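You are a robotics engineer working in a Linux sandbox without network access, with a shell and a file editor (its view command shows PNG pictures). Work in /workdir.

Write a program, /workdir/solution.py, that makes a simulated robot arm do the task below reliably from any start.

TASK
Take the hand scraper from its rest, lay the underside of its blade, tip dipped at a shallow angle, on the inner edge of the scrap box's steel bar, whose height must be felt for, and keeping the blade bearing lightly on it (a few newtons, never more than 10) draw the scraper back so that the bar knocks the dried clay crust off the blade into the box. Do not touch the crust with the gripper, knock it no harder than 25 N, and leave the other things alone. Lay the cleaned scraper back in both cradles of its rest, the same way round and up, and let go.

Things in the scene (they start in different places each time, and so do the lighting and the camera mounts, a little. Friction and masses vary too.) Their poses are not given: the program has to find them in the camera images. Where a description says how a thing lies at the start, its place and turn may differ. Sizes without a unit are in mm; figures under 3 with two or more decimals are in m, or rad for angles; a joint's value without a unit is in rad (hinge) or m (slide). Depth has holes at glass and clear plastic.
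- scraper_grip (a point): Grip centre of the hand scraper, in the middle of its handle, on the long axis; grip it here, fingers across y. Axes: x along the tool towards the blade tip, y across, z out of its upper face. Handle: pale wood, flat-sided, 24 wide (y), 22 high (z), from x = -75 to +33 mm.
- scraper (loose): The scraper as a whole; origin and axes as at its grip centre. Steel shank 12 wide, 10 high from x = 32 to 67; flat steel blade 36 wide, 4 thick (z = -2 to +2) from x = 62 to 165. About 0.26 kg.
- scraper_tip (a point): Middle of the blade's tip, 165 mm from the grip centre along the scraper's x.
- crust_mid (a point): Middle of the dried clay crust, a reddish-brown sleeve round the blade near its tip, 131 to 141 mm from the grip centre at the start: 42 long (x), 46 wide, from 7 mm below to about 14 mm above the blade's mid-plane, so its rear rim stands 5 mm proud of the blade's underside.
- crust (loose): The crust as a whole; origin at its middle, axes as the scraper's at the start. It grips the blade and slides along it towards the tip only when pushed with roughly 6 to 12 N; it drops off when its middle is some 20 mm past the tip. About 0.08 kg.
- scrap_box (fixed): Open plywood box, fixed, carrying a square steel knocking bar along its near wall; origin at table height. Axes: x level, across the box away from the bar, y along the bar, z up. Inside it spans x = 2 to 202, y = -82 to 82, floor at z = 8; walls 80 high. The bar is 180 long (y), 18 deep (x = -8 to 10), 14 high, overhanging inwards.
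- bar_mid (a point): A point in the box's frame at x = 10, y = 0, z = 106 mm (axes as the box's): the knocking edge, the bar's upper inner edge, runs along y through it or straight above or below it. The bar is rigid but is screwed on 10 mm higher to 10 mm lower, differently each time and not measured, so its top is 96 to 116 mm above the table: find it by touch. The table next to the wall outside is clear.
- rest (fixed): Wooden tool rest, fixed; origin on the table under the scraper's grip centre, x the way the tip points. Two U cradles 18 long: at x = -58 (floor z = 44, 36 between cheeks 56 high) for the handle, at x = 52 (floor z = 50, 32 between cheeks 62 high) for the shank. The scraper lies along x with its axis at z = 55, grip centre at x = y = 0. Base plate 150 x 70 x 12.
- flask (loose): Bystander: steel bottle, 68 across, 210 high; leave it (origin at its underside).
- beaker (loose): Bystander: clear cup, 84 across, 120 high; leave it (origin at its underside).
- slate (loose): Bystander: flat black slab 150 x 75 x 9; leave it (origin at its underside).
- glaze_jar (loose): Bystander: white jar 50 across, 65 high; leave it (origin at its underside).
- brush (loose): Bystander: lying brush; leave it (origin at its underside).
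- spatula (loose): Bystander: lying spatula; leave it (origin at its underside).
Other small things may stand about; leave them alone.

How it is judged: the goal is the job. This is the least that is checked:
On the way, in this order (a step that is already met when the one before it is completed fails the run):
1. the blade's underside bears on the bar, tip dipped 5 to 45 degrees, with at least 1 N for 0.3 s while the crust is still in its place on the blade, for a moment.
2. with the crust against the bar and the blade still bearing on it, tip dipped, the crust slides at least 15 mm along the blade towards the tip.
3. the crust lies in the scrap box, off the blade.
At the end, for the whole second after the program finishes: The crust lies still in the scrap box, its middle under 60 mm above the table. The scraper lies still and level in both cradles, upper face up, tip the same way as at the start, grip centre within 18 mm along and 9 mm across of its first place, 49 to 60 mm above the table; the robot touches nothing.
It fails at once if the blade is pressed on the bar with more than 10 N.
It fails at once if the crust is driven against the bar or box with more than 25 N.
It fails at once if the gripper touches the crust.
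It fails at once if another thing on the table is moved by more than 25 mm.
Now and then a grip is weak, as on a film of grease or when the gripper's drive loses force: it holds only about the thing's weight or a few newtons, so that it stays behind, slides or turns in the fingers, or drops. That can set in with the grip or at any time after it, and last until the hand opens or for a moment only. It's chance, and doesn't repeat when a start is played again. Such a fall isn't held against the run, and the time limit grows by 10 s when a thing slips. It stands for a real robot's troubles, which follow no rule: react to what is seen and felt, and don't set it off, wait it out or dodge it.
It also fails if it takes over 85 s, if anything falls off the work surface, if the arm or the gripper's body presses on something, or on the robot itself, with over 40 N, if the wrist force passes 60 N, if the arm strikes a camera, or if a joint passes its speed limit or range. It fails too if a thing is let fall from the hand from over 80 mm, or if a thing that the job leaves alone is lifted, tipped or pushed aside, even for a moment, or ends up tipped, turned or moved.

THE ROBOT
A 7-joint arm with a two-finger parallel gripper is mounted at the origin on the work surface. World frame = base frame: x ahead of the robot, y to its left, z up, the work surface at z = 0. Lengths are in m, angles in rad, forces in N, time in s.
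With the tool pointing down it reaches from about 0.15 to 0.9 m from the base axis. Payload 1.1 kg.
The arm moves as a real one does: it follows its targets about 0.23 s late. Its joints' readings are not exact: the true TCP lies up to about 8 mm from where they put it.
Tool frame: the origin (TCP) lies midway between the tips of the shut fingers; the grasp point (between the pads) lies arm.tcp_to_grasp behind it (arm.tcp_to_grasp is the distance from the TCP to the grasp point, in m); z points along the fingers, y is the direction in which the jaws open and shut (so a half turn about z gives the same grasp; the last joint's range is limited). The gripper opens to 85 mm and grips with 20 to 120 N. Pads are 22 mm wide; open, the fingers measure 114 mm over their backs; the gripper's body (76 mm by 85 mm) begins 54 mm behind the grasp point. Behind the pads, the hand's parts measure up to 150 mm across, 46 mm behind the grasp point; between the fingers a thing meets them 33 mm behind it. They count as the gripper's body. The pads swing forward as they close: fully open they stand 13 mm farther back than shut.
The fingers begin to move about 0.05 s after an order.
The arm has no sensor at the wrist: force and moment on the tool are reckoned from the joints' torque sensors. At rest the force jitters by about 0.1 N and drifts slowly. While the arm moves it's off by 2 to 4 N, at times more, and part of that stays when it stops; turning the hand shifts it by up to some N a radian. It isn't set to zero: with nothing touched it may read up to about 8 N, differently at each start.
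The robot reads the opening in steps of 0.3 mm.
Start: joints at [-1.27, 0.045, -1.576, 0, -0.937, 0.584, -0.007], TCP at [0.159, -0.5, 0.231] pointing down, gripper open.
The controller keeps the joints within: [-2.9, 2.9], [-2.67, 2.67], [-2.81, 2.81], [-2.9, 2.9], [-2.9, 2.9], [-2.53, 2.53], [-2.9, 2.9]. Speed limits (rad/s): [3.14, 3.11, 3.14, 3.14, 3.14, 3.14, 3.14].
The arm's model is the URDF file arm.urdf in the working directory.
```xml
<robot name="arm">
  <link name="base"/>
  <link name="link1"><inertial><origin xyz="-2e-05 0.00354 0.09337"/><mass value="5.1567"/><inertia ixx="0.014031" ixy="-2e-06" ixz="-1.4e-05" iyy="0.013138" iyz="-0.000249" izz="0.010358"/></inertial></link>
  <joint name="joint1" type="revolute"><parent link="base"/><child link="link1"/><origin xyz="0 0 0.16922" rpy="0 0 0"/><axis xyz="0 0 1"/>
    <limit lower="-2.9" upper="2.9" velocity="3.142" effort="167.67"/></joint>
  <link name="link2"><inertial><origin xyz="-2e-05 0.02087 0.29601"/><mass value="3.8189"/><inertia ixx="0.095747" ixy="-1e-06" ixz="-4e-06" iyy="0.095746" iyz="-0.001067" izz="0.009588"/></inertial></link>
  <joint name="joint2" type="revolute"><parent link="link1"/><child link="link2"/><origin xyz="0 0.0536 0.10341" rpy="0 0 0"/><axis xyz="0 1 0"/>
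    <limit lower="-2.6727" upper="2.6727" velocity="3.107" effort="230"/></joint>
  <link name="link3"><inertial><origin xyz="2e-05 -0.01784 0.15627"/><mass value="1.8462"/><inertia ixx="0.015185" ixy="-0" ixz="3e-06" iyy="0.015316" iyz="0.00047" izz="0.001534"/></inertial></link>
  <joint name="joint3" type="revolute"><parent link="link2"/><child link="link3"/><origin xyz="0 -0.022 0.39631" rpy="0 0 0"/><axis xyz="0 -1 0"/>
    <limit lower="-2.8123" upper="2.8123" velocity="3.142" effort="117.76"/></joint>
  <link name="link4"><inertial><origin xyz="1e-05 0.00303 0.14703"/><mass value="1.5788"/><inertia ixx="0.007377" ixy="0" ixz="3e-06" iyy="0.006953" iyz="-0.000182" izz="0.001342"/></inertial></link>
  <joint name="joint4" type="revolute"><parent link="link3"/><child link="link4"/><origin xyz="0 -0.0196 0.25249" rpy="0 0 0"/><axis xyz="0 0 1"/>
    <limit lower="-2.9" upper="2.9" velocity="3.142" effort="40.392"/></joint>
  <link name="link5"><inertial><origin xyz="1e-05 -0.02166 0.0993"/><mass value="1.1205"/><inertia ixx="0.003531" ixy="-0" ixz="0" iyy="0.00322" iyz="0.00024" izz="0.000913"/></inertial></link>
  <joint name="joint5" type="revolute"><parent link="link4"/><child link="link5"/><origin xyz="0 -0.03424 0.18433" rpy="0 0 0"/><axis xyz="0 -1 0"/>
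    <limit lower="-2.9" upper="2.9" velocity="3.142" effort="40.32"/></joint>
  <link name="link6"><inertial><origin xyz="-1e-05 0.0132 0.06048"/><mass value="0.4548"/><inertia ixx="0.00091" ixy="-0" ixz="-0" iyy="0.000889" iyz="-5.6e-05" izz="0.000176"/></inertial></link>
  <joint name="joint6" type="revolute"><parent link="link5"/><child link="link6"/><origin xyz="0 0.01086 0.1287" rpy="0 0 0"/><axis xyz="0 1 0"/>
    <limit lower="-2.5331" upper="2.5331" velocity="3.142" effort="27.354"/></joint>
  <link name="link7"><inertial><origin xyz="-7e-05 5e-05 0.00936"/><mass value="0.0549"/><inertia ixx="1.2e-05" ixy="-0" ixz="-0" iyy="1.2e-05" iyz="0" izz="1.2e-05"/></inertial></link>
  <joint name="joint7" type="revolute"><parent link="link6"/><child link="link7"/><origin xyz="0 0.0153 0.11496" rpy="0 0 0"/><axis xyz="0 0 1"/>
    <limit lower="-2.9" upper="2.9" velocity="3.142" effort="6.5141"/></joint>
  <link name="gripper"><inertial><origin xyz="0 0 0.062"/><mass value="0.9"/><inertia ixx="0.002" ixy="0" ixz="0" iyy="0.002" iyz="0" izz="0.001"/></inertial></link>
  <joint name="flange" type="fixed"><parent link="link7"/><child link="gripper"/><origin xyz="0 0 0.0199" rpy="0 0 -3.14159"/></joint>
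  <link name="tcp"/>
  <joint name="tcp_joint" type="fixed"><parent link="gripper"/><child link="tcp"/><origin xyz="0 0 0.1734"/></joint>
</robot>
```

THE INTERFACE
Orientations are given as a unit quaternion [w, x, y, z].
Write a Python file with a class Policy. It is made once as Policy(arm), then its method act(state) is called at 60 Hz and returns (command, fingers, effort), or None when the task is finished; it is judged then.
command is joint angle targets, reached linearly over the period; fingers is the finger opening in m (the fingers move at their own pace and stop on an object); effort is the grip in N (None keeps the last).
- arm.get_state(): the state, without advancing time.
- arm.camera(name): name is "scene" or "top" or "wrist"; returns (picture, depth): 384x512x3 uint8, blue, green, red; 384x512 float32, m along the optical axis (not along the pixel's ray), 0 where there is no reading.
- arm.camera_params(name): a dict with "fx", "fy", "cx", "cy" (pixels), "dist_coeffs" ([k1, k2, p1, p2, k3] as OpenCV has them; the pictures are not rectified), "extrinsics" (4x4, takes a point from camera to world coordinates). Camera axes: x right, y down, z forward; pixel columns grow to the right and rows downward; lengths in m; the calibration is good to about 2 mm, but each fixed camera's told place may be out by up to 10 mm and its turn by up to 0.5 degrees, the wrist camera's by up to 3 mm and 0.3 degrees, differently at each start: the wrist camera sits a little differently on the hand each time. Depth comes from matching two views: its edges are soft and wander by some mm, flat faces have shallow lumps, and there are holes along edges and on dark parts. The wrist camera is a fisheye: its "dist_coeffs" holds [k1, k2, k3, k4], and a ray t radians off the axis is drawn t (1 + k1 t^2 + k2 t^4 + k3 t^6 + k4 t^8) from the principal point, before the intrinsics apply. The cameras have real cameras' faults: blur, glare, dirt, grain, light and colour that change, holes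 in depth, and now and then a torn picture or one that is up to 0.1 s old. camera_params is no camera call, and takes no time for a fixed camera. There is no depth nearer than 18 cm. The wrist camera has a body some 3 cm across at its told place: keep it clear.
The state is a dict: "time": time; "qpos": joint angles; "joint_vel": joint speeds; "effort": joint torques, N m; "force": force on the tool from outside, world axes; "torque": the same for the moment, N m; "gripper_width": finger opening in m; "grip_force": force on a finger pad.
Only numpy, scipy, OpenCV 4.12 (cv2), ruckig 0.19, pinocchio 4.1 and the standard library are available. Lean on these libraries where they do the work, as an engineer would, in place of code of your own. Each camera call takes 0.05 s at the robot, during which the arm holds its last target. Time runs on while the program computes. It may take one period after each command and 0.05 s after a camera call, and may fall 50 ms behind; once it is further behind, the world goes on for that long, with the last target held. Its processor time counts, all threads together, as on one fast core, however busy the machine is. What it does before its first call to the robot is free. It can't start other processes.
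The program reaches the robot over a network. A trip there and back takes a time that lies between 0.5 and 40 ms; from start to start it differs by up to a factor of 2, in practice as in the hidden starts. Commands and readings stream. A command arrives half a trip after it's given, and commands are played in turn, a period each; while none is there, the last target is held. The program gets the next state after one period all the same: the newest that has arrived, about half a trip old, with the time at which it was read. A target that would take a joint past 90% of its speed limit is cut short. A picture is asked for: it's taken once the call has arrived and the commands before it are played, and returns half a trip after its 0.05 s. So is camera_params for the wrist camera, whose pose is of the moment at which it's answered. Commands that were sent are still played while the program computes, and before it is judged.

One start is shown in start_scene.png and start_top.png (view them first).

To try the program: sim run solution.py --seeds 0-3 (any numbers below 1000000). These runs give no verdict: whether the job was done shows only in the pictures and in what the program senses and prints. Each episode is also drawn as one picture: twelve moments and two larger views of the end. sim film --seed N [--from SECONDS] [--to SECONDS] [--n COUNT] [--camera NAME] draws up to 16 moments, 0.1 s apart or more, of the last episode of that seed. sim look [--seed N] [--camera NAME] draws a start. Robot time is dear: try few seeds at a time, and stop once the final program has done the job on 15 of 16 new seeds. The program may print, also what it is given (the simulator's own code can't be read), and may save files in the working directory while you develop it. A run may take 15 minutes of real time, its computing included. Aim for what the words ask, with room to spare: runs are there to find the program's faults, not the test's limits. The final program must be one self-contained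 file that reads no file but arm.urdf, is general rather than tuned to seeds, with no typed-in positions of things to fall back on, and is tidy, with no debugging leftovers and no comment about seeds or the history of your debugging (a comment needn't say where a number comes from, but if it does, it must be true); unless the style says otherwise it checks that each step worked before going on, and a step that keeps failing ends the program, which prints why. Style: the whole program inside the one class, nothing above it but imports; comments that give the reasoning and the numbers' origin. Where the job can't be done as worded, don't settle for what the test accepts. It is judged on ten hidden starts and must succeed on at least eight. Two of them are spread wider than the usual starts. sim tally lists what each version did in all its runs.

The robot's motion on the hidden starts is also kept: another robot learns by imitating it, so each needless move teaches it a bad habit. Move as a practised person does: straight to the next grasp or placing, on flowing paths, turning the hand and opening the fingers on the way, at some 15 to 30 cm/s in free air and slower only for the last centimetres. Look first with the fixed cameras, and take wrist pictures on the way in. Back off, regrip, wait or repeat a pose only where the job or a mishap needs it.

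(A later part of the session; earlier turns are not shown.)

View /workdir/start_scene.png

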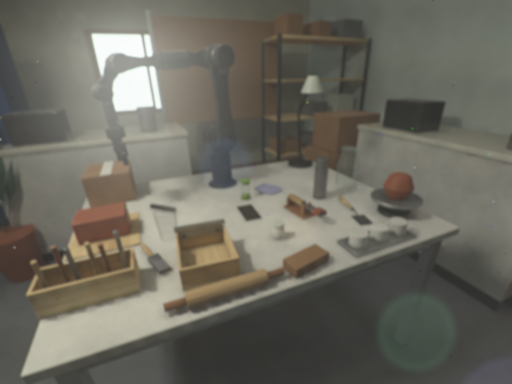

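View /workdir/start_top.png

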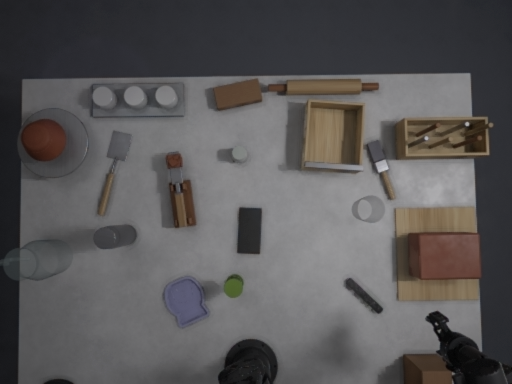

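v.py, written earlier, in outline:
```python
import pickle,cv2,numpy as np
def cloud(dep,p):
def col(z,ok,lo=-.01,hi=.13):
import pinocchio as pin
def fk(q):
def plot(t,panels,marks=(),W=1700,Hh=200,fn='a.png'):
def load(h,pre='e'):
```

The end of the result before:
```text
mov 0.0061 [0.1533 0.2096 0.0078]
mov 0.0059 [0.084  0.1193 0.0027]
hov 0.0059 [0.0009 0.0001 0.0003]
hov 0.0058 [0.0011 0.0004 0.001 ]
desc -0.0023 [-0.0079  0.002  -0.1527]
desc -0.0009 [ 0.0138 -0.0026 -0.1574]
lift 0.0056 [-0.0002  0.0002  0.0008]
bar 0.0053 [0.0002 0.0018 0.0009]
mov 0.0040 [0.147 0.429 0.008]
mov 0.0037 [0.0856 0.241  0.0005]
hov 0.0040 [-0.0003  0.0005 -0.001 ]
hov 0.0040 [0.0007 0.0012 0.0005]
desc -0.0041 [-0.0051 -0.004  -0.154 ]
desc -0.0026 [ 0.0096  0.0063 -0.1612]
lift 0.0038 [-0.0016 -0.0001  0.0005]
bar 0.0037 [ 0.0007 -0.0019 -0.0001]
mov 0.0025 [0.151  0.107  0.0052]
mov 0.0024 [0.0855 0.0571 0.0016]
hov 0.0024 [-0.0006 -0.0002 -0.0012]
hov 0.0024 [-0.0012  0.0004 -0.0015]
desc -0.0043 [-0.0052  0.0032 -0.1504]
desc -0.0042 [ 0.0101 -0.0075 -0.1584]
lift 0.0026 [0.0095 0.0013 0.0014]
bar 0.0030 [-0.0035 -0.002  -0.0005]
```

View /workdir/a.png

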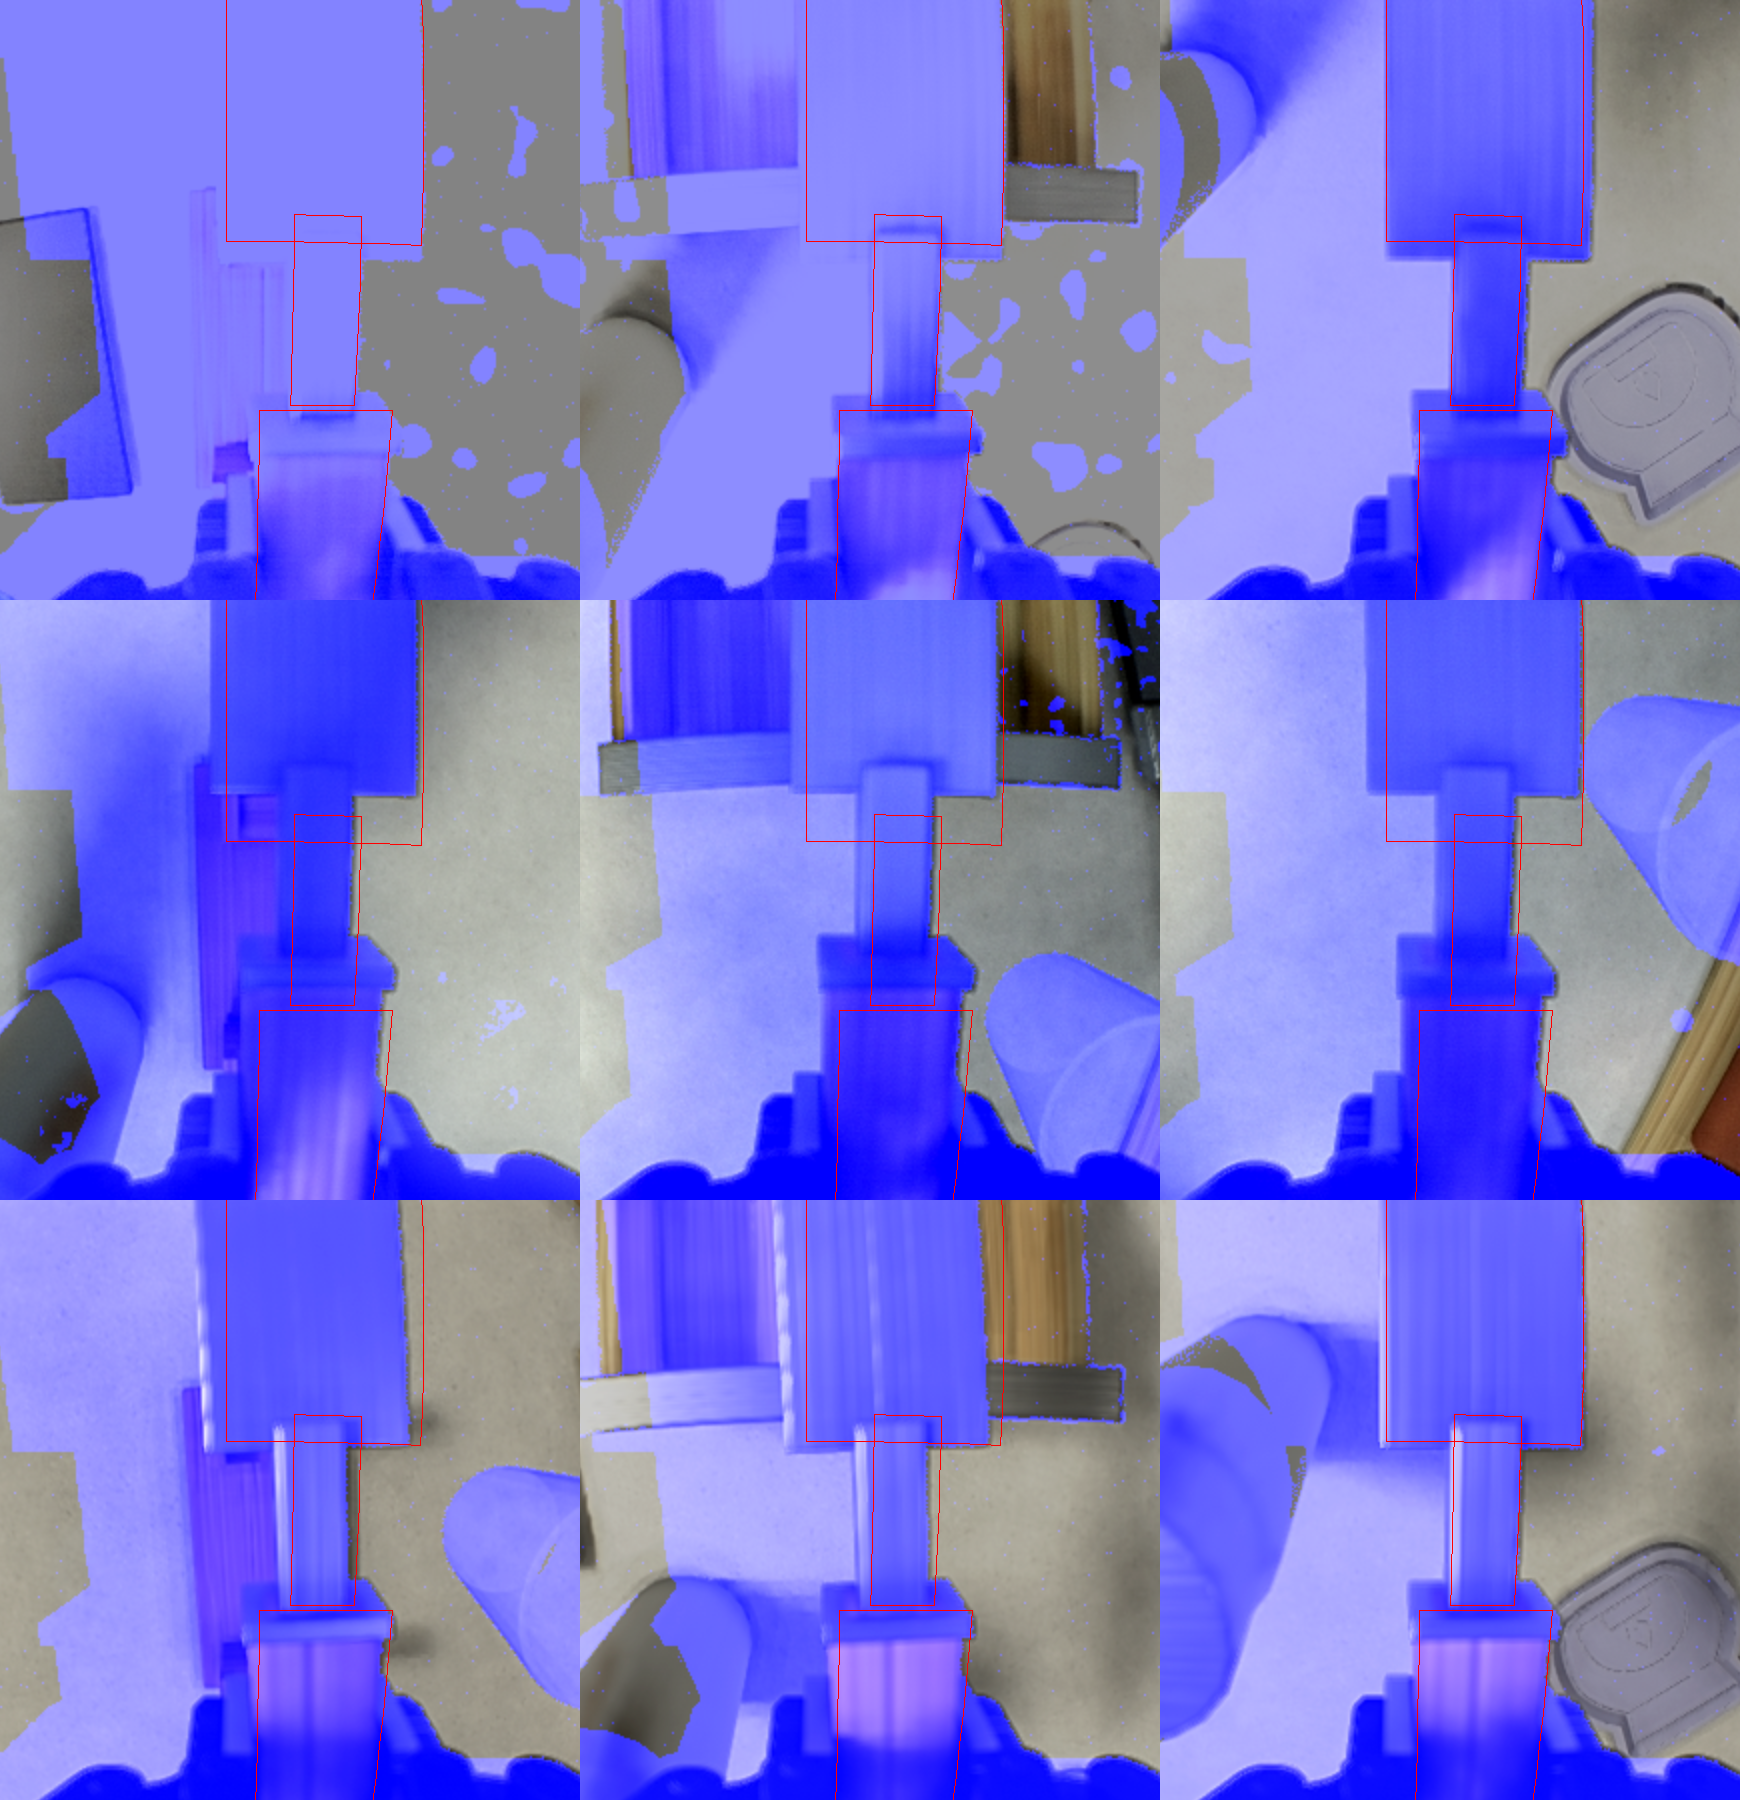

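```bash
cd /workdir; cat > solution.py <<'E'
import collections

import cv2
import numpy as np
import pinocchio as pin
import ruckig
from scipy.stats import qmc


class Policy:
    """Knocks the clay crust off the scraper on the scrap box's bar and puts the scraper back.

    The job is one generator, advanced once per control period. A pose is (x, y, z, yaw, dip):
    its x axis points along the scraper, and a positive dip lowers the tip. The hand's pose is
    that of its grasp point, with the wrist camera on the tip's side.
    """

    class Failed(Exception):
        """The job cannot go on."""

    class Dropped(Exception):
        """The scraper has left the fingers."""

    DT = 1 / 60
    LAG = 0.25                   # the arm follows 0.23 s late, plus the network
    PICTURE_AGE = 0.047          # measured: a picture is this much older than the state after it
    STEREO_BASE = 0.05           # measured from the width of the wrist camera's depth shadows
    SPEED = 0.28                 # m/s in free air
    ROUNDS = 4                   # pick-ups before giving up

    OPENING = 0.05               # 13 mm either side of the 24 mm handle
    FIRM, LIGHT = 120.0, 20.0    # the firm grip resists the bar's leverage, the light one pivots
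    LOOK_HEIGHT = 0.26           # whole scraper in view, fingertips above the 210 mm flask
    CARRY_HEIGHT = 0.20          # a dipped tip still clears the bar and the 120 mm beaker
    MAX_LEAN = 0.3               # the hand leans no more, or the elbow folds up near the base

    # A shallow dip keeps the crust's push along the blade. At 12 degrees the shank, 3 mm proud
    # of the blade up to x = 67, clears the bar once the edge is past x = 81.
    DIP = np.radians(12)
    TOUCH_AT = 0.083             # where along the blade the feeling starts
    RIM_AT = 0.110               # the crust's rear rim is no nearer than this (131 - 21)
    TIP_AT = 0.165
    GAP = 0.005                  # the feeling starts this far above the bar as seen
    BEARING = 4.0                # N; the reading wanders by up to 2 N, and 1 to 10 are allowed

    # Shapes seen from above, as rectangles (x from, x to, half width, lowest, highest surface);
    # a later one overrides an earlier one. The first ones are the lower ground round the thing.
    BOX = [(-0.03, 0.23, 0.11, -1, 0.04), (-0.012, 0.214, 0.094, 0.04, 0.09),
           (0.0, 0.198, 0.078, -1, 0.04), (-0.008, 0.010, 0.09, 0.088, 0.12)]
    SCRAPER_ON_REST = [(-0.10, 0.19, 0.05, -1, -0.03), (-0.08, 0.165, 0.027, -1, 0.015),
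                       (-0.075, 0.033, 0.012, 0.002, 0.014), (0.033, 0.067, 0.008, -0.006, 0.008),
                       (0.062, 0.165, 0.018, -0.004, 0.006), (0.112, 0.160, 0.022, 0.002, 0.016)]
    SCRAPER = [(-0.083, 0.040, 0.018, -1, 0.002), (0.036, 0.062, 0.015, -1, -0.003),
               (0.062, 0.108, 0.026, -1, -0.003), (-0.075, 0.034, 0.012, 0.011, 0.011),
               (0.062, 0.108, 0.018, 0.002, 0.002), (0.034, 0.067, 0.006, 0.005, 0.005),
               (0.108, 0.165, 0.008, 0.002, 0.016)]
    HELD = [(0.046, 0.062, 0.022, -1, 0.002), (0.062, 0.100, 0.022, -1, 0.002),
            (0.062, 0.100, 0.018, 0.002, 0.002), (0.036, 0.067, 0.006, 0.005, 0.005)]
    BAR = [(-0.028, 0.010, 0.1, -1, -0.009), (-0.018, 0.0, 0.09, 0.0, 0.0)]  # origin on its edge

    def __init__(self, arm):
        cv2.setNumThreads(1)
        self.arm = arm
        self.model = pin.buildModelFromUrdf("arm.urdf")
        self.data = self.model.createData()
        self.tcp = self.model.getFrameId("tcp")
        self.shapes = {name: self.sample(getattr(self, name))
                       for name in ("BOX", "SCRAPER_ON_REST", "SCRAPER", "HELD", "BAR")}
        self.rng = np.random.default_rng(0)
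        self.forces = collections.deque(maxlen=15)
        self.strokes = []
        self.clock = self.arrival = 0.0
        self.opening, self.grip = 0.085, self.FIRM
        self.holding = False
        self.state = None
        self.job = self.run()

    def act(self, state):
        if self.state is None:
            self.joints = np.array(state["qpos"])
            self.goal = self.hand_pose(self.joints)
        self.state = state
        self.forces.append(np.array(state["force"]))
        try:
            next(self.job)
        except StopIteration:
            return None
        except self.Failed as reason:
            print("Stopped:", reason)
            return None
        self.clock += self.DT
        self.joints = self.solve_joints(self.command())
        return self.joints, self.opening, self.grip

    # ------------------------------------------------------------------ the job

    def run(self):
        lying = yield from self.survey()
        lying, _ = yield from self.approach(lying)
        self.rest = lying.copy()
        crusted = True
        for _ in range(self.ROUNDS):
            try:
                square = yield from self.pick_up(lying)
                if crusted and square:
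                    crusted = not (yield from self.clean())
                lying = yield from self.put_back()
            except self.Dropped:
                print("The scraper slipped out of the fingers.")
                lying = yield from self.find_dropped()
            lying, seen = yield from self.approach(lying)
            crusted = crusted if seen is None else seen
            if not crusted and self.is_seated(lying):
                print("Done: the scraper is clean and back in its rest.")
                return
        raise self.Failed("the crust is still on the blade" if crusted
                          else "the scraper does not lie in its cradles")

    def survey(self):
        """Finds the box, the scraper and the tall things with the top camera."""
        for _ in range(3):
            self.overview, self.tall = yield from self.top_view()
            box, box_misfit = yield from self.locate("BOX", 0.085, 0.125, 0.0)
            scraper, misfit = yield from self.locate("SCRAPER_ON_REST", 0.05, 0.08, 0.055)
            if max(box_misfit, misfit) < 0.3:
                self.edge = self.compose(box, [0.010, 0, 0.106, 0, 0])
                return scraper
        raise self.Failed("the top camera does not show the box and the scraper")

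    def approach(self, guess):
        """Goes above the scraper; returns its pose and whether it bears a crust (None: unseen)."""
        self.go([*guess[:2], self.LOOK_HEIGHT, guess[3], 0])
        yield from self.until(-0.08)
        for _ in range(4):
            relief = yield from self.wrist_relief(*self.wrist_picture())
            seeds = self.around(guess, x=(0.024, 9), y=(0.018, 7), z=(0.008, 3), yaw=(0.05, 3))
            level = self.rest_is_unknown() 
            pose, misfit = yield from self.search(
                self.relief_cost("SCRAPER", relief, 0.004), seeds,
                [0.004, 0.003, 0.003, 0.03, 0.0 if level else 0.04])
            if misfit < 0.3:
                return pose, self.sees_crust(relief, pose)
        raise self.Failed("the wrist camera does not show the scraper where it should lie")

    def rest_is_unknown(self):
        return not hasattr(self, "rest")

    def pick_up(self, lying):
        """Grips the handle and lifts it a little; returns whether it sits square in the hand."""
        # Off the rest there may be something right under the handle, so the fingertips, 19 mm
        # beyond the grasp point, stay 4 mm above its underside.
        seated = self.is_seated(lying)
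        grasp = self.compose(lying, [0, 0, 0 if seated else 0.012, 0, 0])
        grasp[4] = 0 if seated else np.clip(grasp[4], -self.MAX_LEAN, self.MAX_LEAN)
        self.opening, self.grip = self.OPENING, self.FIRM
        yield from self.lower(grasp, 15.0)
        self.opening = 0.0
        for _ in range(60):
            yield
            if self.state["grip_force"] > 0.7 * self.FIRM:
                break
        self.hold = self.relative(self.goal, lying)
        self.holding = True
        # The blade's shoulders lie only 1 mm ahead of the front cradle: ease them off it.
        self.go(self.compose(self.goal, [0.003, 0, 0, 0, 0]))
        self.go(self.goal + [0, 0, 0.045, 0, 0], 0.1)
        yield from self.until(-0.1)
        return (yield from self.check_hold(self.wrist_picture()[0]))

    def clean(self):
        """Carries the scraper to the bar and draws it; returns whether the crust came off."""
        side = self.roomiest_side()
        for _ in range(2):
            # From here the bar is beyond the camera's 18 cm and shows beside the narrow shank.
            yield from self.carry(self.over_bar(0.052, 0.095, side))
            depth, camera = self.wrist_picture()
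            if not (yield from self.check_hold(depth)):
                return False
            yield from self.find_bar(depth, camera)
            self.go(self.over_bar(self.TOUCH_AT, self.GAP, side), 0.15)
            yield from self.until(0.0)
            if (yield from self.draw()):
                return True
        return False

    def draw(self):
        """Feels for the bar and draws the blade over it; returns whether the crust came off.

        The hand is drawing back slowly all the while it feels: reversing the shoulder joint
        against its friction makes the hand dip by 2 to 4 mm, too much with the blade on the bar.
        """
        along, _, normal = self.axes([0, 0, 0, self.edge[3], self.DIP]).T
        speed, sunk, borne, pushed, last = 0.004, 0.0, 0.0, 0.0, self.TOUCH_AT
        for _ in range(24):
            self.goal[:3] -= along * speed * self.DT
            yield from self.tick()
        zero = self.force(12)
        touched = None
        while True:
            load = self.force(4) - zero
            bearing, push = load @ normal, load @ along
            at = (self.edge - self.compose(self.hand(), self.hold))[:3] @ along
            if bearing > 0.6 * self.BEARING:
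                borne += self.DT
                touched = sunk if touched is None else touched
            on_crust = push > 3.5 and at > self.RIM_AT - 0.005
            if on_crust:
                pushed += at - last
            last = at
            if at > self.TIP_AT + 0.003 and not on_crust:
                break
            limit = self.GAP + 0.008 if touched is None else touched + 0.008
            if sunk > limit or at > self.TIP_AT + 0.03 or push > 20:
                print("The blade does not bear on the bar as it should.")
                pushed = 0.0
                break

            # The bar's upright face pushes the dipped crust partly upwards; that share of the
            # force does not come through the blade.
            wanted = self.BEARING + (push * np.tan(self.DIP) if on_crust else 0.0)
            # The contact measures about 5 N/mm. 0.5 mm/s per N then closes the loop at
            # 2.5 rad/s, which the arm's lag allows; an overload is backed off harder.
            sink = 0.0005 * (wanted - bearing) - 0.001 * max(bearing - 7.5, 0.0)
            if at > self.TIP_AT - 0.008:
                sink = min(sink, 0.0)        # the tip is about to leave the edge
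            if borne > 0.6:
                pace = 0.018 if pushed > 0.002 else 0.010
            else:
                pace = 0.004 if at < self.RIM_AT - 0.008 else 0.0
            speed += np.clip(pace - speed, -0.02 * self.DT, 0.02 * self.DT)
            sunk += sink * self.DT
            self.goal[:3] -= (along * speed + normal * sink) * self.DT
            yield from self.tick()
        # The crust slides 44 to 54 mm before it drops.
        return pushed > 0.03

    def put_back(self):
        """Lays the scraper in the rest and lets go; returns where it should now lie."""
        # 4 mm forward is midway between the blade's shoulders and the handle's end fouling the
        # front cradle.
        seat = self.compose(self.rest, [0.004, 0, 0, 0, 0])
        if np.linalg.norm((self.goal - seat)[:2]) > 0.03:
            yield from self.carry(self.hand_for(seat + [0, 0, 0.10, 0, 0]))
            yield from self.check_hold(self.wrist_picture()[0])
        # What the hand cannot make up by leaning, the cradles turn level in a light grip.
        turned = abs(self.hold[4]) > self.MAX_LEAN
        self.hold[4] = np.clip(self.hold[4], -self.MAX_LEAN, self.MAX_LEAN)
        if turned:
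            self.grip = self.LIGHT
        yield from self.lower(self.hand_for(seat), 20.0 if turned else 8.0)
        yield from self.let_go()
        return seat

    def let_go(self):
        self.holding = False
        self.opening, self.grip = self.OPENING, self.FIRM
        for _ in range(60):
            yield
            if self.state["gripper_width"] > 0.036:
                return
        raise self.Failed("the fingers do not open")

    def find_dropped(self):
        """Looks down from where the scraper was lost, for something of its shape that is new."""
        self.halt()
        spot = self.hand()
        yield from self.let_go()
        self.go([*spot[:2], self.LOOK_HEIGHT + 0.04, spot[3], 0])
        for shift in (0.0, -0.08, 0.08):
            self.go(self.compose([*spot[:2], self.goal[2], spot[3], 0], [shift, 0, 0, 0, 0]))
            yield from self.until(-self.LAG)
            relief = yield from self.wrist_relief(*self.wrist_picture())
            cells = self.cells(relief, 0.014, 0.16, 3)
            new = ~(cells[:, 2] < self.heights(self.overview, cells) + 0.01)
            at_rest = np.linalg.norm(cells[:, :2] - self.rest[:2], axis=1) < 0.05
            near = np.linalg.norm(cells[:, :2] - spot[:2], axis=1) < 0.2
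            cells = cells[(new | at_rest) & near]
            if not len(cells):
                continue
            cells = self.rng.permutation(cells)[:150] - [0, 0, 0.011]
            turns = self.around(np.zeros(5), yaw=(1.6, 21), dip=(0.7, 11)) + [0, 0, 0, spot[3], 0]
            seeds = (np.pad(cells, ((0, 0), (0, 2)))[:, None] + turns).reshape(-1, 5)
            pose, misfit = yield from self.search(
                self.relief_cost("SCRAPER", relief, 0.008), seeds,
                [0.01, 0.005, 0.004, 0.08, 0.07], starts=4)
            if misfit < 0.25:
                return pose
        raise self.Failed("the dropped scraper cannot be found")

    def is_seated(self, lying):
        """In both cradles: the rest leaves 6 mm of play across, and a cheek lifts it by 9."""
        return bool(np.all(np.abs(self.relative(self.rest, lying))
                           < [0.014, 0.008, 0.004, 0.14, 0.045]))

    def over_bar(self, at, gap, side):
        """The hand's pose with the bar's edge `gap` under the blade's underside at x = `at`."""
        on_edge = self.compose(self.edge, [0, side, 0, 0, self.DIP])
        return self.hand_for(self.compose(on_edge, [-at, 0, gap + 0.002, 0, 0]))

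    def roomiest_side(self):
        """The least shift along the bar that keeps the drawn hand clear of tall things."""
        def room(side):
            ends = [self.compose(self.edge, [x, side, 0, 0, 0]) for x in (-0.02, -0.19)]
            # The hand reaches 75 mm to either side; 45 more covers the top camera's errors.
            return min(self.distances(self.tall, *ends).min(initial=1.0), 0.12)
        # Within 40 mm of the middle the crust stays 19 mm from the box's walls.
        return max(sorted(np.linspace(-0.04, 0.04, 9), key=abs), key=room)

    # ------------------------------------------------------------------ motion

    def go(self, pose, speed=SPEED):
        """Adds a straight, jerk-limited stroke to `pose`. Strokes that overlap add up to a curve."""
        step = np.asarray(pose, float) - self.goal
        length = max(np.linalg.norm(step[:3]), 0.25 * np.abs(step[3:]).max(), 1e-6)
        limits, profile = ruckig.InputParameter(1), ruckig.Trajectory(1)
        limits.current_position, limits.target_position = [length], [0.0]
        limits.max_velocity, limits.max_acceleration, limits.max_jerk = [speed], [0.8], [4.0]
        ruckig.Ruckig(1).calculate(limits, profile)
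        self.strokes.append((self.clock, profile, step / length))
        self.goal = self.goal + step
        self.arrival = max(self.arrival, self.clock + profile.duration)

    def command(self):
        """The goal, less what is still to go of each stroke."""
        self.strokes = [s for s in self.strokes if self.clock < s[0] + s[1].duration]
        return self.goal - sum(direction * profile.at_time(self.clock - start)[0][0]
                               for start, profile, direction in self.strokes)

    def halt(self, pose=None):
        self.goal = self.command() if pose is None else pose
        self.strokes, self.arrival = [], self.clock

    def tick(self):
        yield
        if self.holding and self.state["gripper_width"] < 0.016:
            raise self.Dropped

    def until(self, left):
        """Runs until the strokes have `left` seconds to go (negative: ended so long ago)."""
        while self.arrival - self.clock > left:
            yield from self.tick()

    def carry(self, pose):
        """Takes the scraper up, over whatever stands in between and to `pose`, in one arc."""
        ends = [[self.compose(p, [x, 0, 0, 0, 0]) for p in (self.goal, pose)]
                for x in (-0.05, 0.05, 0.15)]
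        between = np.min([self.distances(self.tall, *pair) for pair in ends], axis=0) < 0.04
        hang = self.TIP_AT * np.sin(max(self.hold[4], 0.0))
        height = max(self.CARRY_HEIGHT + hang, pose[2],
                     self.tall[between, 2].max(initial=0.0) + 0.06 + hang)
        rise = height - self.goal[2]
        self.go(self.goal + [0, 0, rise, 0, 0])
        while self.command()[2] < height - min(0.055, 0.7 * rise) - 1e-4:
            yield from self.tick()
        self.go([*pose[:2], height, *pose[3:]])
        yield from self.until(0.45)
        self.go(pose)
        yield from self.until(-0.08)

    def lower(self, pose, limit):
        """Comes down to `pose`, the last 15 mm slowly, and stops early at `limit` newtons."""
        above = self.compose(pose, [0, 0, 0.015, 0, 0])
        self.go([*above[:2], self.goal[2], *above[3:]])
        zero = self.force(8)
        self.go(above, 0.22)
        slow = False
        while not slow or self.arrival - self.clock > -self.LAG:
            if not slow and self.arrival - self.clock < 0.3:
                self.go(pose, 0.04)
                slow = True
            yield from self.tick()
            if (self.force(3) - zero)[2] > limit:
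                self.halt(self.hand())
                return

    def force(self, samples):
        """The mean of the last readings; four of them span the blade's chatter."""
        return np.mean(list(self.forces)[-samples:], axis=0)

    # ------------------------------------------------------------------ kinematics

    @staticmethod
    def axes(pose):
        return pin.rpy.rpyToMatrix(0.0, float(pose[4]), float(pose[3]))

    @classmethod
    def compose(cls, pose, offset):
        """`offset` is given in `pose`'s frame. Angles add, as a dipped frame is never much yawed."""
        return np.r_[pose[:3] + cls.axes(pose) @ offset[:3], np.add(pose[3:], offset[3:])]

    @classmethod
    def relative(cls, frame, pose):
        return np.r_[(pose - frame)[:3] @ cls.axes(frame), (pose - frame)[3:]]

    @staticmethod
    def place(poses, points):
        """Points of a shape (n, 3), put at each of the poses (m, 5): (m, n, 3)."""
        (cy, cd), (sy, sd) = np.cos(poses[:, 3:]).T, np.sin(poses[:, 3:]).T
        rows = np.array([[cy * cd, sy * cd, -sd], [-sy, cy, 0 * cy], [cy * sd, sy * sd, cd]])
        return points @ rows.transpose(2, 0, 1) + poses[:, None, :3]

    @staticmethod
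    def distances(points, start, end):
        """From points to a line segment, seen from above."""
        line, offsets = (end - start)[:2], points[:, :2] - start[:2]
        share = np.clip(offsets @ line / max(line @ line, 1e-9), 0, 1)
        return np.linalg.norm(offsets - share[:, None] * line, axis=1)

    def hand_for(self, scraper):
        hand = scraper - np.r_[0, 0, 0, self.hold[3:]]
        hand[:3] -= self.axes(hand) @ self.hold[:3]
        return hand

    def grasp_frame(self, joints):
        """The grasp point's frame with z up, as poses have it, where the tool's z is down."""
        pin.framesForwardKinematics(self.model, self.data, joints)
        flip = pin.SE3(np.diag([1.0, -1, -1]), np.array([0, 0, -self.arm.tcp_to_grasp]))
        return self.data.oMf[self.tcp] * flip

    def hand_pose(self, joints):
        frame = self.grasp_frame(joints)
        _, dip, yaw = pin.rpy.matrixToRpy(frame.rotation)
        return np.r_[frame.translation, yaw, dip]

    def hand(self):
        return self.hand_pose(np.array(self.state["qpos"]))

    def solve_joints(self, pose):
        """Newton steps from the last target. Joint 6, parallel to 2, 3 and 5, stays put, so a
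        pose always gives the same joints and their errors cancel between taking and laying."""
        joints, free = self.joints.copy(), [0, 1, 2, 3, 4, 6]
        rotation = self.axes(pose)
        tcp = pose[:3] - rotation[:, 2] * self.arm.tcp_to_grasp
        for _ in range(2):
            jacobian = pin.computeFrameJacobian(self.model, self.data, joints, self.tcp,
                                                pin.LOCAL_WORLD_ALIGNED)[:, free]
            frame = self.grasp_frame(joints)
            error = np.r_[tcp - self.data.oMf[self.tcp].translation,
                          pin.log3(rotation @ frame.rotation.T)]
            joints[free] += np.linalg.solve(jacobian.T @ jacobian + 1e-5 * np.eye(6),
                                            jacobian.T @ error)
        return np.clip(joints, self.model.lowerPositionLimit + 0.02,
                       self.model.upperPositionLimit - 0.02)

    # ------------------------------------------------------------------ seeing
    # Everything is found by its shape in depth, which the changing light hardly alters.

    def top_view(self):
        """The table's relief, and the points that stand higher than the beaker."""
        params = self.arm.camera_params("top")
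        camera = np.array(params["extrinsics"])
        rays = self.rays(params, cv2.undistortPoints)
        depths = [self.arm.camera("top")[1].ravel() for _ in range(3)]   # 5 mm of noise each
        points = np.concatenate([rays[d > 0] * d[d > 0, None] for d in depths]) @ camera[:3, :3].T
        # The table is level and at z = 0, which corrects the camera's told tilt and height.
        table = points[::23]
        table = table[(np.abs(table[:, 2] + camera[2, 3]) < 0.04)]
        terms, flat = np.c_[table[:, :2], np.ones(len(table))], slice(None)
        for tolerance in (0.02, 0.012, 0.009, 0.009):
            plane = np.linalg.lstsq(terms[flat], table[flat, 2], rcond=None)[0]
            flat = np.abs(terms @ plane - table[:, 2]) < tolerance
        points = points @ pin.exp3(np.array([-plane[1], plane[0], 0])).T
        points += [*camera[:2, 3], -plane[2]]
        relief = self.relief(points, camera[:2, 3], 0.004)
        tall = self.cells(relief, 0.14, 0.3, 1)
        own_hand = np.linalg.norm(tall[:, :2] - self.goal[:2], axis=1) < 0.1

        params = self.arm.camera_params("wrist")
        self.wrist = params
        self.wrist_rays = self.rays(params, cv2.fisheye.undistortPoints)
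        self.mount = self.grasp_frame(self.joints).inverse().homogeneous @ params["extrinsics"]
        yield
        return relief, tall[~own_hand]

    def locate(self, name, low, high, z):
        """Tries a shape on every spot of the overview that is from `low` to `high` tall."""
        cells = self.cells(self.overview, low, high, 2)
        cells = cells[np.linalg.norm(cells[:, :2], axis=1) < 0.85]
        cells[:, 2] = z
        # The bar is on the near wall and the tip points away from the robot, give or take.
        turns = self.around(np.zeros(5), yaw=(1.05, 21))
        seeds = (np.pad(cells, ((0, 0), (0, 2)))[:, None] + turns).reshape(-1, 5)
        return (yield from self.search(self.relief_cost(name, self.overview, 0.015), seeds,
                                       [0.008, 0.006, 0, 0.05, 0], starts=3))

    def wrist_picture(self):
        """A depth picture, and the camera's pose at the moment it was taken."""
        depth = self.arm.camera("wrist")[1]
        state = self.arm.get_state()
        joints = np.array(state["qpos"]) - self.PICTURE_AGE * np.array(state["joint_vel"])
        return depth, self.grasp_frame(joints).homogeneous @ self.mount

    def wrist_relief(self, depth, camera):
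        depth = depth.ravel()
        points = (self.wrist_rays[depth > 0] * depth[depth > 0, None]) @ camera[:3, :3].T
        yield from self.tick()
        relief = self.relief(points + camera[:3, 3], camera[:2, 3], 0.002)
        yield from self.tick()
        return relief

    def find_bar(self, depth, camera):
        """Corrects the edge's place. The camera that placed the grip now places the bar, so the
        errors of its mount and of the joints' readings drop out."""
        for _ in range(4):
            relief = yield from self.wrist_relief(depth, camera)
            seeds = self.around(self.edge, x=(0.024, 13), y=(0.016, 3), z=(0.021, 15))
            edge, misfit = yield from self.search(self.relief_cost("BAR", relief, 0.004), seeds,
                                                  [0.003, 0.008, 0.002, 0.015, 0])
            points, low, _ = self.shapes["BAR"]
            top = self.heights(relief, self.place(edge[None], points[low > -1])[0])
            top = top[np.abs(top - edge[2]) < 0.004]
            if len(top) > 25:
                self.edge = edge
                self.edge[2] = np.median(top)
                return
            depth, camera = self.wrist_picture()
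        raise self.Failed("the wrist camera does not show the bar")

    def sees_crust(self, relief, lying):
        """The crust stands 12 mm above the blade and covers most of its last 55 mm."""
        line = self.place(lying[None], self.around(np.array([0.14, 0, 0, 0, 0]),
                                                   x=(0.022, 12), y=(0.012, 5))[:, :3])[0]
        above = self.heights(relief, line) - line[:, 2]
        above = above[np.isfinite(above)]
        return bool(np.mean(above > 0.007) > 0.25) if len(above) > 12 else None

    def check_hold(self, depth):
        """Measures how the scraper sits in the hand; returns whether that is fit to work with.

        It is too near for depth, but its outline shows as a hole: the right edge as the camera
        sees it, the left edge as the stereo partner does. Their spacing gives the distance.
        """
        focal, rows, columns = self.wrist["fx"], *depth.shape
        row, column = np.nonzero(depth)
        shifted = np.rint(column - focal * self.STEREO_BASE / depth[row, column]).astype(int)
        partner = np.zeros_like(depth)
        partner[row, np.maximum(shifted, 0)] = depth[row, column]
        views = [cv2.morphologyEx(view, cv2.MORPH_CLOSE, np.ones((3, 3))) for view in (depth, partner)]
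        points, low, _ = self.shapes["HELD"]
        solid, left = low > -1, points[:, 1] > 0
        k1 = self.wrist["dist_coeffs"][0]
        expected = self.hold

        def cost(holds, count=None):
            x, y, z = ((self.place(holds, points[:count]) - self.mount[:3, 3])
                       @ self.mount[:3, :3]).transpose(2, 0, 1)
            radius = np.hypot(x, y) + 1e-9
            angle = np.arctan2(radius, z)
            scale = angle * (1 + k1 * angle ** 2) / radius
            u = self.wrist["cx"] + focal * scale * x
            v = np.rint(self.wrist["cy"] + self.wrist["fy"] * scale * y).astype(int)
            inside, v = (v >= 0) & (v < rows), np.clip(v, 0, rows - 1)
            clear = [inside & (view[v, np.clip(np.rint(at).astype(int), 0, columns - 1)] > z + 0.012)
                     for view, at in zip(views, (u, u - focal * self.STEREO_BASE / z))]
            # Seeing through the scraper is impossible; a hole beside it is merely unlikely.
            beside = np.where(left[:count], clear[1], clear[0])
            wrong = np.where(solid[:count], clear[0] | clear[1], 0.5 * ~beside)
            # The outline tells height from dip poorly, and the pads hardly let it sink.
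            return wrong.mean(axis=1) + 0.002 * np.abs(holds[:, 2] - expected[2]) / 0.001

        yield from self.tick()
        seeds = self.around(expected, x=(0.006, 5), y=(0.003, 3), dip=(0.06, 3))
        spread = [0.002, 0.002, 0.001, 0.02, 0.03]
        hold, misfit = yield from self.search(cost, seeds, spread)
        self.hold = hold
        return bool(abs(hold[0]) < 0.012 and abs(hold[4]) < 0.12)

    # ------------------------------------------------------------------ fitting shapes

    @staticmethod
    def rays(params, undistort):
        """Each pixel's ray, scaled to unit depth."""
        matrix = np.array([[params["fx"], 0, params["cx"]], [0, params["fy"], params["cy"]], [0, 0, 1]])
        pixels = np.mgrid[:512, :384].T.reshape(-1, 1, 2).astype(np.float32)
        rays = undistort(pixels, matrix, np.array(params["dist_coeffs"], float))[:, 0]
        return np.c_[rays, np.ones(len(rays))]

    @staticmethod
    def sample(rectangles):
        """Evenly strewn points of a shape, with the heights its surface may have at each."""
        parts = np.array(rectangles)
        width = parts[:, 2].max()
        xy = qmc.scale(qmc.Halton(2, scramble=False).random(800),
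                       [parts[:, 0].min(), -width], [parts[:, 1].max(), width])
        bounds = np.full((len(xy), 2), np.nan)
        for start, end, half, low, high in parts:
            bounds[(xy[:, 0] >= start) & (xy[:, 0] <= end) & (np.abs(xy[:, 1]) <= half)] = low, high
        known = np.isfinite(bounds[:, 0])
        low, high = bounds[known].T
        return np.c_[xy[known], high], low, high

    @staticmethod
    def relief(points, centre, cell, size=320):
        """A square grid of mean heights, NaN where nothing was seen and on its rim."""
        corner = centre - cell * size / 2
        i, j = np.clip(((points[:, :2] - corner) / cell).astype(int), 0, size - 1).T
        counts = np.bincount(i * size + j, minlength=size * size)
        sums = np.bincount(i * size + j, points[:, 2], size * size)
        grid = np.where(counts > 0, sums / np.maximum(counts, 1), np.nan).reshape(size, size)
        grid[[0, -1]] = grid[:, [0, -1]] = np.nan
        return grid, corner, cell

    @staticmethod
    def heights(relief, points):
        grid, corner, cell = relief
        index = np.clip(((points[..., :2] - corner) / cell).astype(int), 0, len(grid) - 1)
        return grid[index[..., 0], index[..., 1]]

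    @staticmethod
    def cells(relief, low, high, stride):
        """Every `stride`th cell that is from `low` to `high` tall, as points."""
        grid, corner, cell = relief
        thinned = grid[::stride, ::stride]
        index = np.argwhere((thinned > low) & (thinned < high)) * stride
        return np.c_[corner + (index + 0.5) * cell, grid[index[:, 0], index[:, 1]]]

    @staticmethod
    def around(pose, **spans):
        """A grid of poses round `pose`; each span is (reach to either side, number of steps)."""
        steps = [np.linspace(-reach, reach, count) for reach, count in
                 (spans.get(name, (0, 1)) for name in ("x", "y", "z", "yaw", "dip"))]
        return pose + np.stack(np.meshgrid(*steps), axis=-1).reshape(-1, 5)

    def relief_cost(self, name, relief, tolerance):
        """The share of a shape's points that are out by `tolerance`; an unseen one counts 0.4."""
        points, low, high = self.shapes[name]

        def cost(poses, count=None):
            placed = self.place(poses, points[:count])
            excess = self.heights(relief, placed) - placed[..., 2]
            error = np.maximum(np.maximum(excess, (low - high)[:count] - excess), 0)
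            return np.nan_to_num(np.minimum(error / tolerance, 1) ** 2, nan=0.4).mean(axis=1)
        return cost

    def search(self, cost, seeds, spread, starts=1):
        """Refines the best seeds by the cross-entropy method, as the costs have no gradient.

        The work is dealt out over control periods, so that the arm's commands keep flowing.
        """
        if not len(seeds):
            return None, 1.0
        rough = []
        for first in range(0, len(seeds), 1200):
            rough.extend(cost(seeds[first:first + 1200], 120))
            yield from self.tick()
        results = []
        for pose in seeds[np.argsort(rough)[:starts]]:
            deviation = np.array(spread)
            for step in range(9):
                trials = pose + deviation * self.rng.standard_normal((100, 5))
                best = trials[np.argsort(cost(trials))[:12]]
                pose, deviation = best.mean(axis=0), 0.3 * deviation + 0.7 * best.std(axis=0)
                if step % 3 == 2:
                    yield from self.tick()
            results.append((pose, cost(pose[None])[0]))
        return min(results, key=lambda result: result[1])
E
cat > off.py <<'E'
from v import *
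import time,importlib,solution
class Arm:
    tcp_to_grasp=.0187
    def __init__(s,d):s.d=d;s.k=0
    def camera_params(s,c):return s.d[c+'_p']
    def camera(s,c):s.k+=1;return s.d[c][s.k%len(s.d[c])]
def drive(g):
    n=0;mx=0
    while 1:
        t=time.process_time()
        try:next(g);n+=1;mx=max(mx,time.process_time()-t)
        except StopIteration as e:return e.value,n,round(mx*1e3)
def mk(d):
    P=solution.Policy(Arm(d));P.state=d['st'];P.joints=d['st']['qpos'];P.goal=P.hand_pose(P.joints)
    o=P.search
    def s(*a,**k):
        r=yield from o(*a,**k);P.last=r;return r
    P.search=s
    return P
if __name__=='__main__':
  for i,d in enumerate(D):
    P=mk(d);(P.overview,P.tall),n,mx=drive(P.top_view())
    b=drive(P.locate('BOX',.085,.125,0));s=drive(P.locate('SCRAPER_ON_REST',.05,.08,.055));P.edge=P.compose(b[0][0],[.01,0,.106,0,0])
    ends=[P.compose(P.edge,[x,0,0,0,0]) for x in(-.02,-.19)]
    print(mx,b,s,P.roomiest_side(),P.distances(P.tall,*ends).min().round(3),P.distances(P.tall,s[0][0],s[0][0]).min().round(3))
    if i<3:
      e,A=load(H[i]);E0=P.edge.copy()
      for p in e['pics']:
        if p['c']!='wrist':continue
        cam=P.grasp_frame(p['st']['qpos']-.047*p['st']['joint_vel']).homogeneous@P.mount;dep=p['im'][1]
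        if p['tag'] in('mov','hov','desc'):
            rel=drive(P.wrist_relief(dep,cam))
            r=drive(P.search(P.relief_cost('SCRAPER',rel[0],.004),P.around(s[0][0],x=(0.024, 9), y=(0.018, 7), z=(0.008, 3), yaw=(0.05, 3)),[.004,.003,.003,.03,.02]))
            print('  ',p['tag'],r,rel[1:],P.sees_crust(rel[0],r[0][0]))
        if p['tag']=='bar':
          for _ in range(2):
            P.edge=E0.copy();r=drive(P.find_bar(dep,cam));print('   BAR',P.edge,P.last[1],r)
        if p['tag'] in('lift','bar','bar2','touch','end','up'):
            P.hold=np.zeros(5);r=drive(P.check_hold(dep));print('  ',p['tag'],P.hold*[1e3,1e3,1e3,57.3,57.3],P.last[1].round(3),r)
E
OMP_NUM_THREADS=1 python3 off.py
```

```text
358 ((array([ 0.5067,  0.2841,  0.    , -0.2609,  0.    ]), np.float64(0.049355107214978794)), 17, 28) ((array([ 0.4649, -0.0953,  0.055 ,  0.1281,  0.    ]), np.float64(0.027102056169683607)), 15, 27) -0.04 0.076 0.365
   mov ((array([ 0.4449, -0.0863,  0.0602,  0.198 , -0.0132]), np.float64(0.27676418951054993)), 4, 19) (2, 35) True
   mov ((array([ 0.46  , -0.0944,  0.06  ,  0.1449, -0.0122]), np.float64(0.12753801000505974)), 4, 17) (2, 20) True
   hov ((array([ 0.4597, -0.0953,  0.0598,  0.1492, -0.0122]), np.float64(0.12941894627182934)), 4, 18) (2, 11) True
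   hov ((array([ 0.4591, -0.0956,  0.0597,  0.1357, -0.0116]), np.float64(0.12863841870604067)), 4, 19) (2, 14) True
   desc ((array([ 0.4583, -0.094 ,  0.0587,  0.1167, -0.0117]), np.float64(0.1548042109283629)), 4, 18) (2, 11) True
   desc ((array([ 0.4622, -0.0953,  0.0601,  0.1449, -0.0128]), np.float64(0.12741263928952315)), 4, 18) (2, 11) True
   lift [-2.1571  2.8667  0.0697 -0.5331 -4.9664] 0.021 (True, 5, 52)
   BAR [ 0.5016  0.2556  0.1191 -0.2322  0.    ] 0.34696038462738327 (None, 6, 28)
   BAR [ 0.5071  0.2802  0.1194 -0.2261  0.    ] 0.3282787591444603 (None, 6, 27)
   bar [-1.6722  1.5452  0.1309  0.3246 -4.5002] 0.036 (True, 5, 50)
   bar2 [-1.6964  1.5452  0.278   0.5538 -4.4751] 0.054 (True, 5, 49)
   touch [-1.8228  1.8317  0.0874  0.0667 -4.757 ] 0.053 (True, 5, 54)
   end [-1.424   0.7544  0.2893  0.1217 -5.2299] 0.037 (True, 5, 51)
   up [-1.696   0.5669  0.1907  0.2274 -5.2793] 0.024 (True, 5, 52)
286 ((array([ 0.5896, -0.2738,  0.    ,  0.21  ,  0.    ]), np.float64(0.055886971551854486)), 15, 27) ((array([ 0.4582,  0.3134,  0.055 , -0.0477,  0.    ]), np.float64(0.03384126904041563)), 15, 27) 0.0 0.221 0.084
   mov ((array([ 0.4532,  0.3383,  0.0674, -0.0159,  0.0719]), np.float64(0.3726275634779258)), 4, 18) (2, 12) None
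   mov ((array([ 0.4492,  0.3406,  0.064 , -0.1573,  0.029 ]), np.float64(0.3480050890807045)), 4, 19) (2, 12) True
   hov ((array([ 0.4473,  0.3128,  0.0581, -0.0148, -0.0127]), np.float64(0.2735263633388478)), 4, 19) (2, 12) True
   hov ((array([ 0.4602,  0.3129,  0.0582, -0.0164, -0.0099]), np.float64(0.19559273989950687)), 4, 18) (2, 10) True
   desc ((array([ 0.4672,  0.3121,  0.0574, -0.0167, -0.0114]), np.float64(0.14651801014775204)), 4, 19) (2, 11) True
   desc ((array([ 0.4583,  0.3123,  0.0589, -0.0156, -0.0123]), np.float64(0.20921607763609681)), 4, 20) (2, 12) True
   lift [ 9.7678  3.5575  0.2292 -0.0221 -4.7993] 0.021 (True, 5, 48)
   BAR [ 0.6038 -0.2739  0.1011  0.2352  0.    ] 0.31086468019346614 (None, 6, 28)
   BAR [ 0.6035 -0.2728  0.1009  0.2402  0.    ] 0.3164682332515036 (None, 6, 26)
   bar [ 9.2044  2.8165  0.0817  0.3053 -4.2176] 0.02 (True, 5, 51)
   bar2 [ 9.7327  3.0904  0.3888  0.1068 -4.0074] 0.04 (True, 5, 48)
   touch [ 9.4191  4.4816  1.0477 -0.7175 -2.8351] 0.061 (True, 5, 48)
   end [ 9.5498  2.8324  3.3859  0.5839 -4.8617] 0.024 (True, 5, 51)
   up [ 9.1976  2.7527  0.5004 -0.5453 -2.534 ] 0.061 (True, 5, 26)
161 ((array([ 0.5331,  0.2868,  0.    , -0.2065,  0.    ]), np.float64(0.04834804353368651)), 15, 20) ((array([ 0.4496, -0.2981,  0.055 , -0.2557,  0.    ]), np.float64(0.03858605508927369)), 14, 19) -0.04 0.048 0.251
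   mov ((array([ 0.4484, -0.2936,  0.057 , -0.179 , -0.0102]), np.float64(0.18327278007990846)), 4, 12) (2, 7) True
   mov ((array([ 0.4493, -0.2963,  0.0572, -0.199 , -0.0108]), np.float64(0.12181053710519152)), 4, 13) (2, 7) True
   hov ((array([ 0.449 , -0.2984,  0.0572, -0.2072, -0.013 ]), np.float64(0.13024381375543145)), 4, 15) (2, 7) True
   hov ((array([ 0.4474, -0.2983,  0.0572, -0.2025, -0.0127]), np.float64(0.12452885224787204)), 4, 13) (2, 7) True
   desc ((array([ 0.4475, -0.2983,  0.0574, -0.1949, -0.0126]), np.float64(0.11817542771363185)), 4, 16) (2, 7) True
   desc ((array([ 0.4436, -0.2967,  0.0575, -0.201 , -0.0163]), np.float64(0.15888425087298125)), 4, 15) (2, 8) True
   lift [ 0.047   3.121   0.3789  1.5501 -3.733 ] 0.017 (True, 5, 34)
Traceback (most recent call last):
  File "/workdir/off.py", line 38, in <module>
    P.edge=E0.copy();r=drive(P.find_bar(dep,cam));print('   BAR',P.edge,P.last[1],r)
                       ~~~~~^^^^^^^^^^^^^^^^^^^^^
  File "/workdir/off.py", line 12, in drive
    try:next(g);n+=1;mx=max(mx,time.process_time()-t)
        ~~~~^^^
  File "/workdir/solution.py", line 516, in find_bar
    depth, camera = self.wrist_picture()
                    ~~~~~~~~~~~~~~~~~~^^
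  File "/workdir/solution.py", line 489, in wrist_picture
    state = self.arm.get_state()
            ^^^^^^^^^^^^^^^^^^
AttributeError: 'Arm' object has no attribute 'get_state'
```

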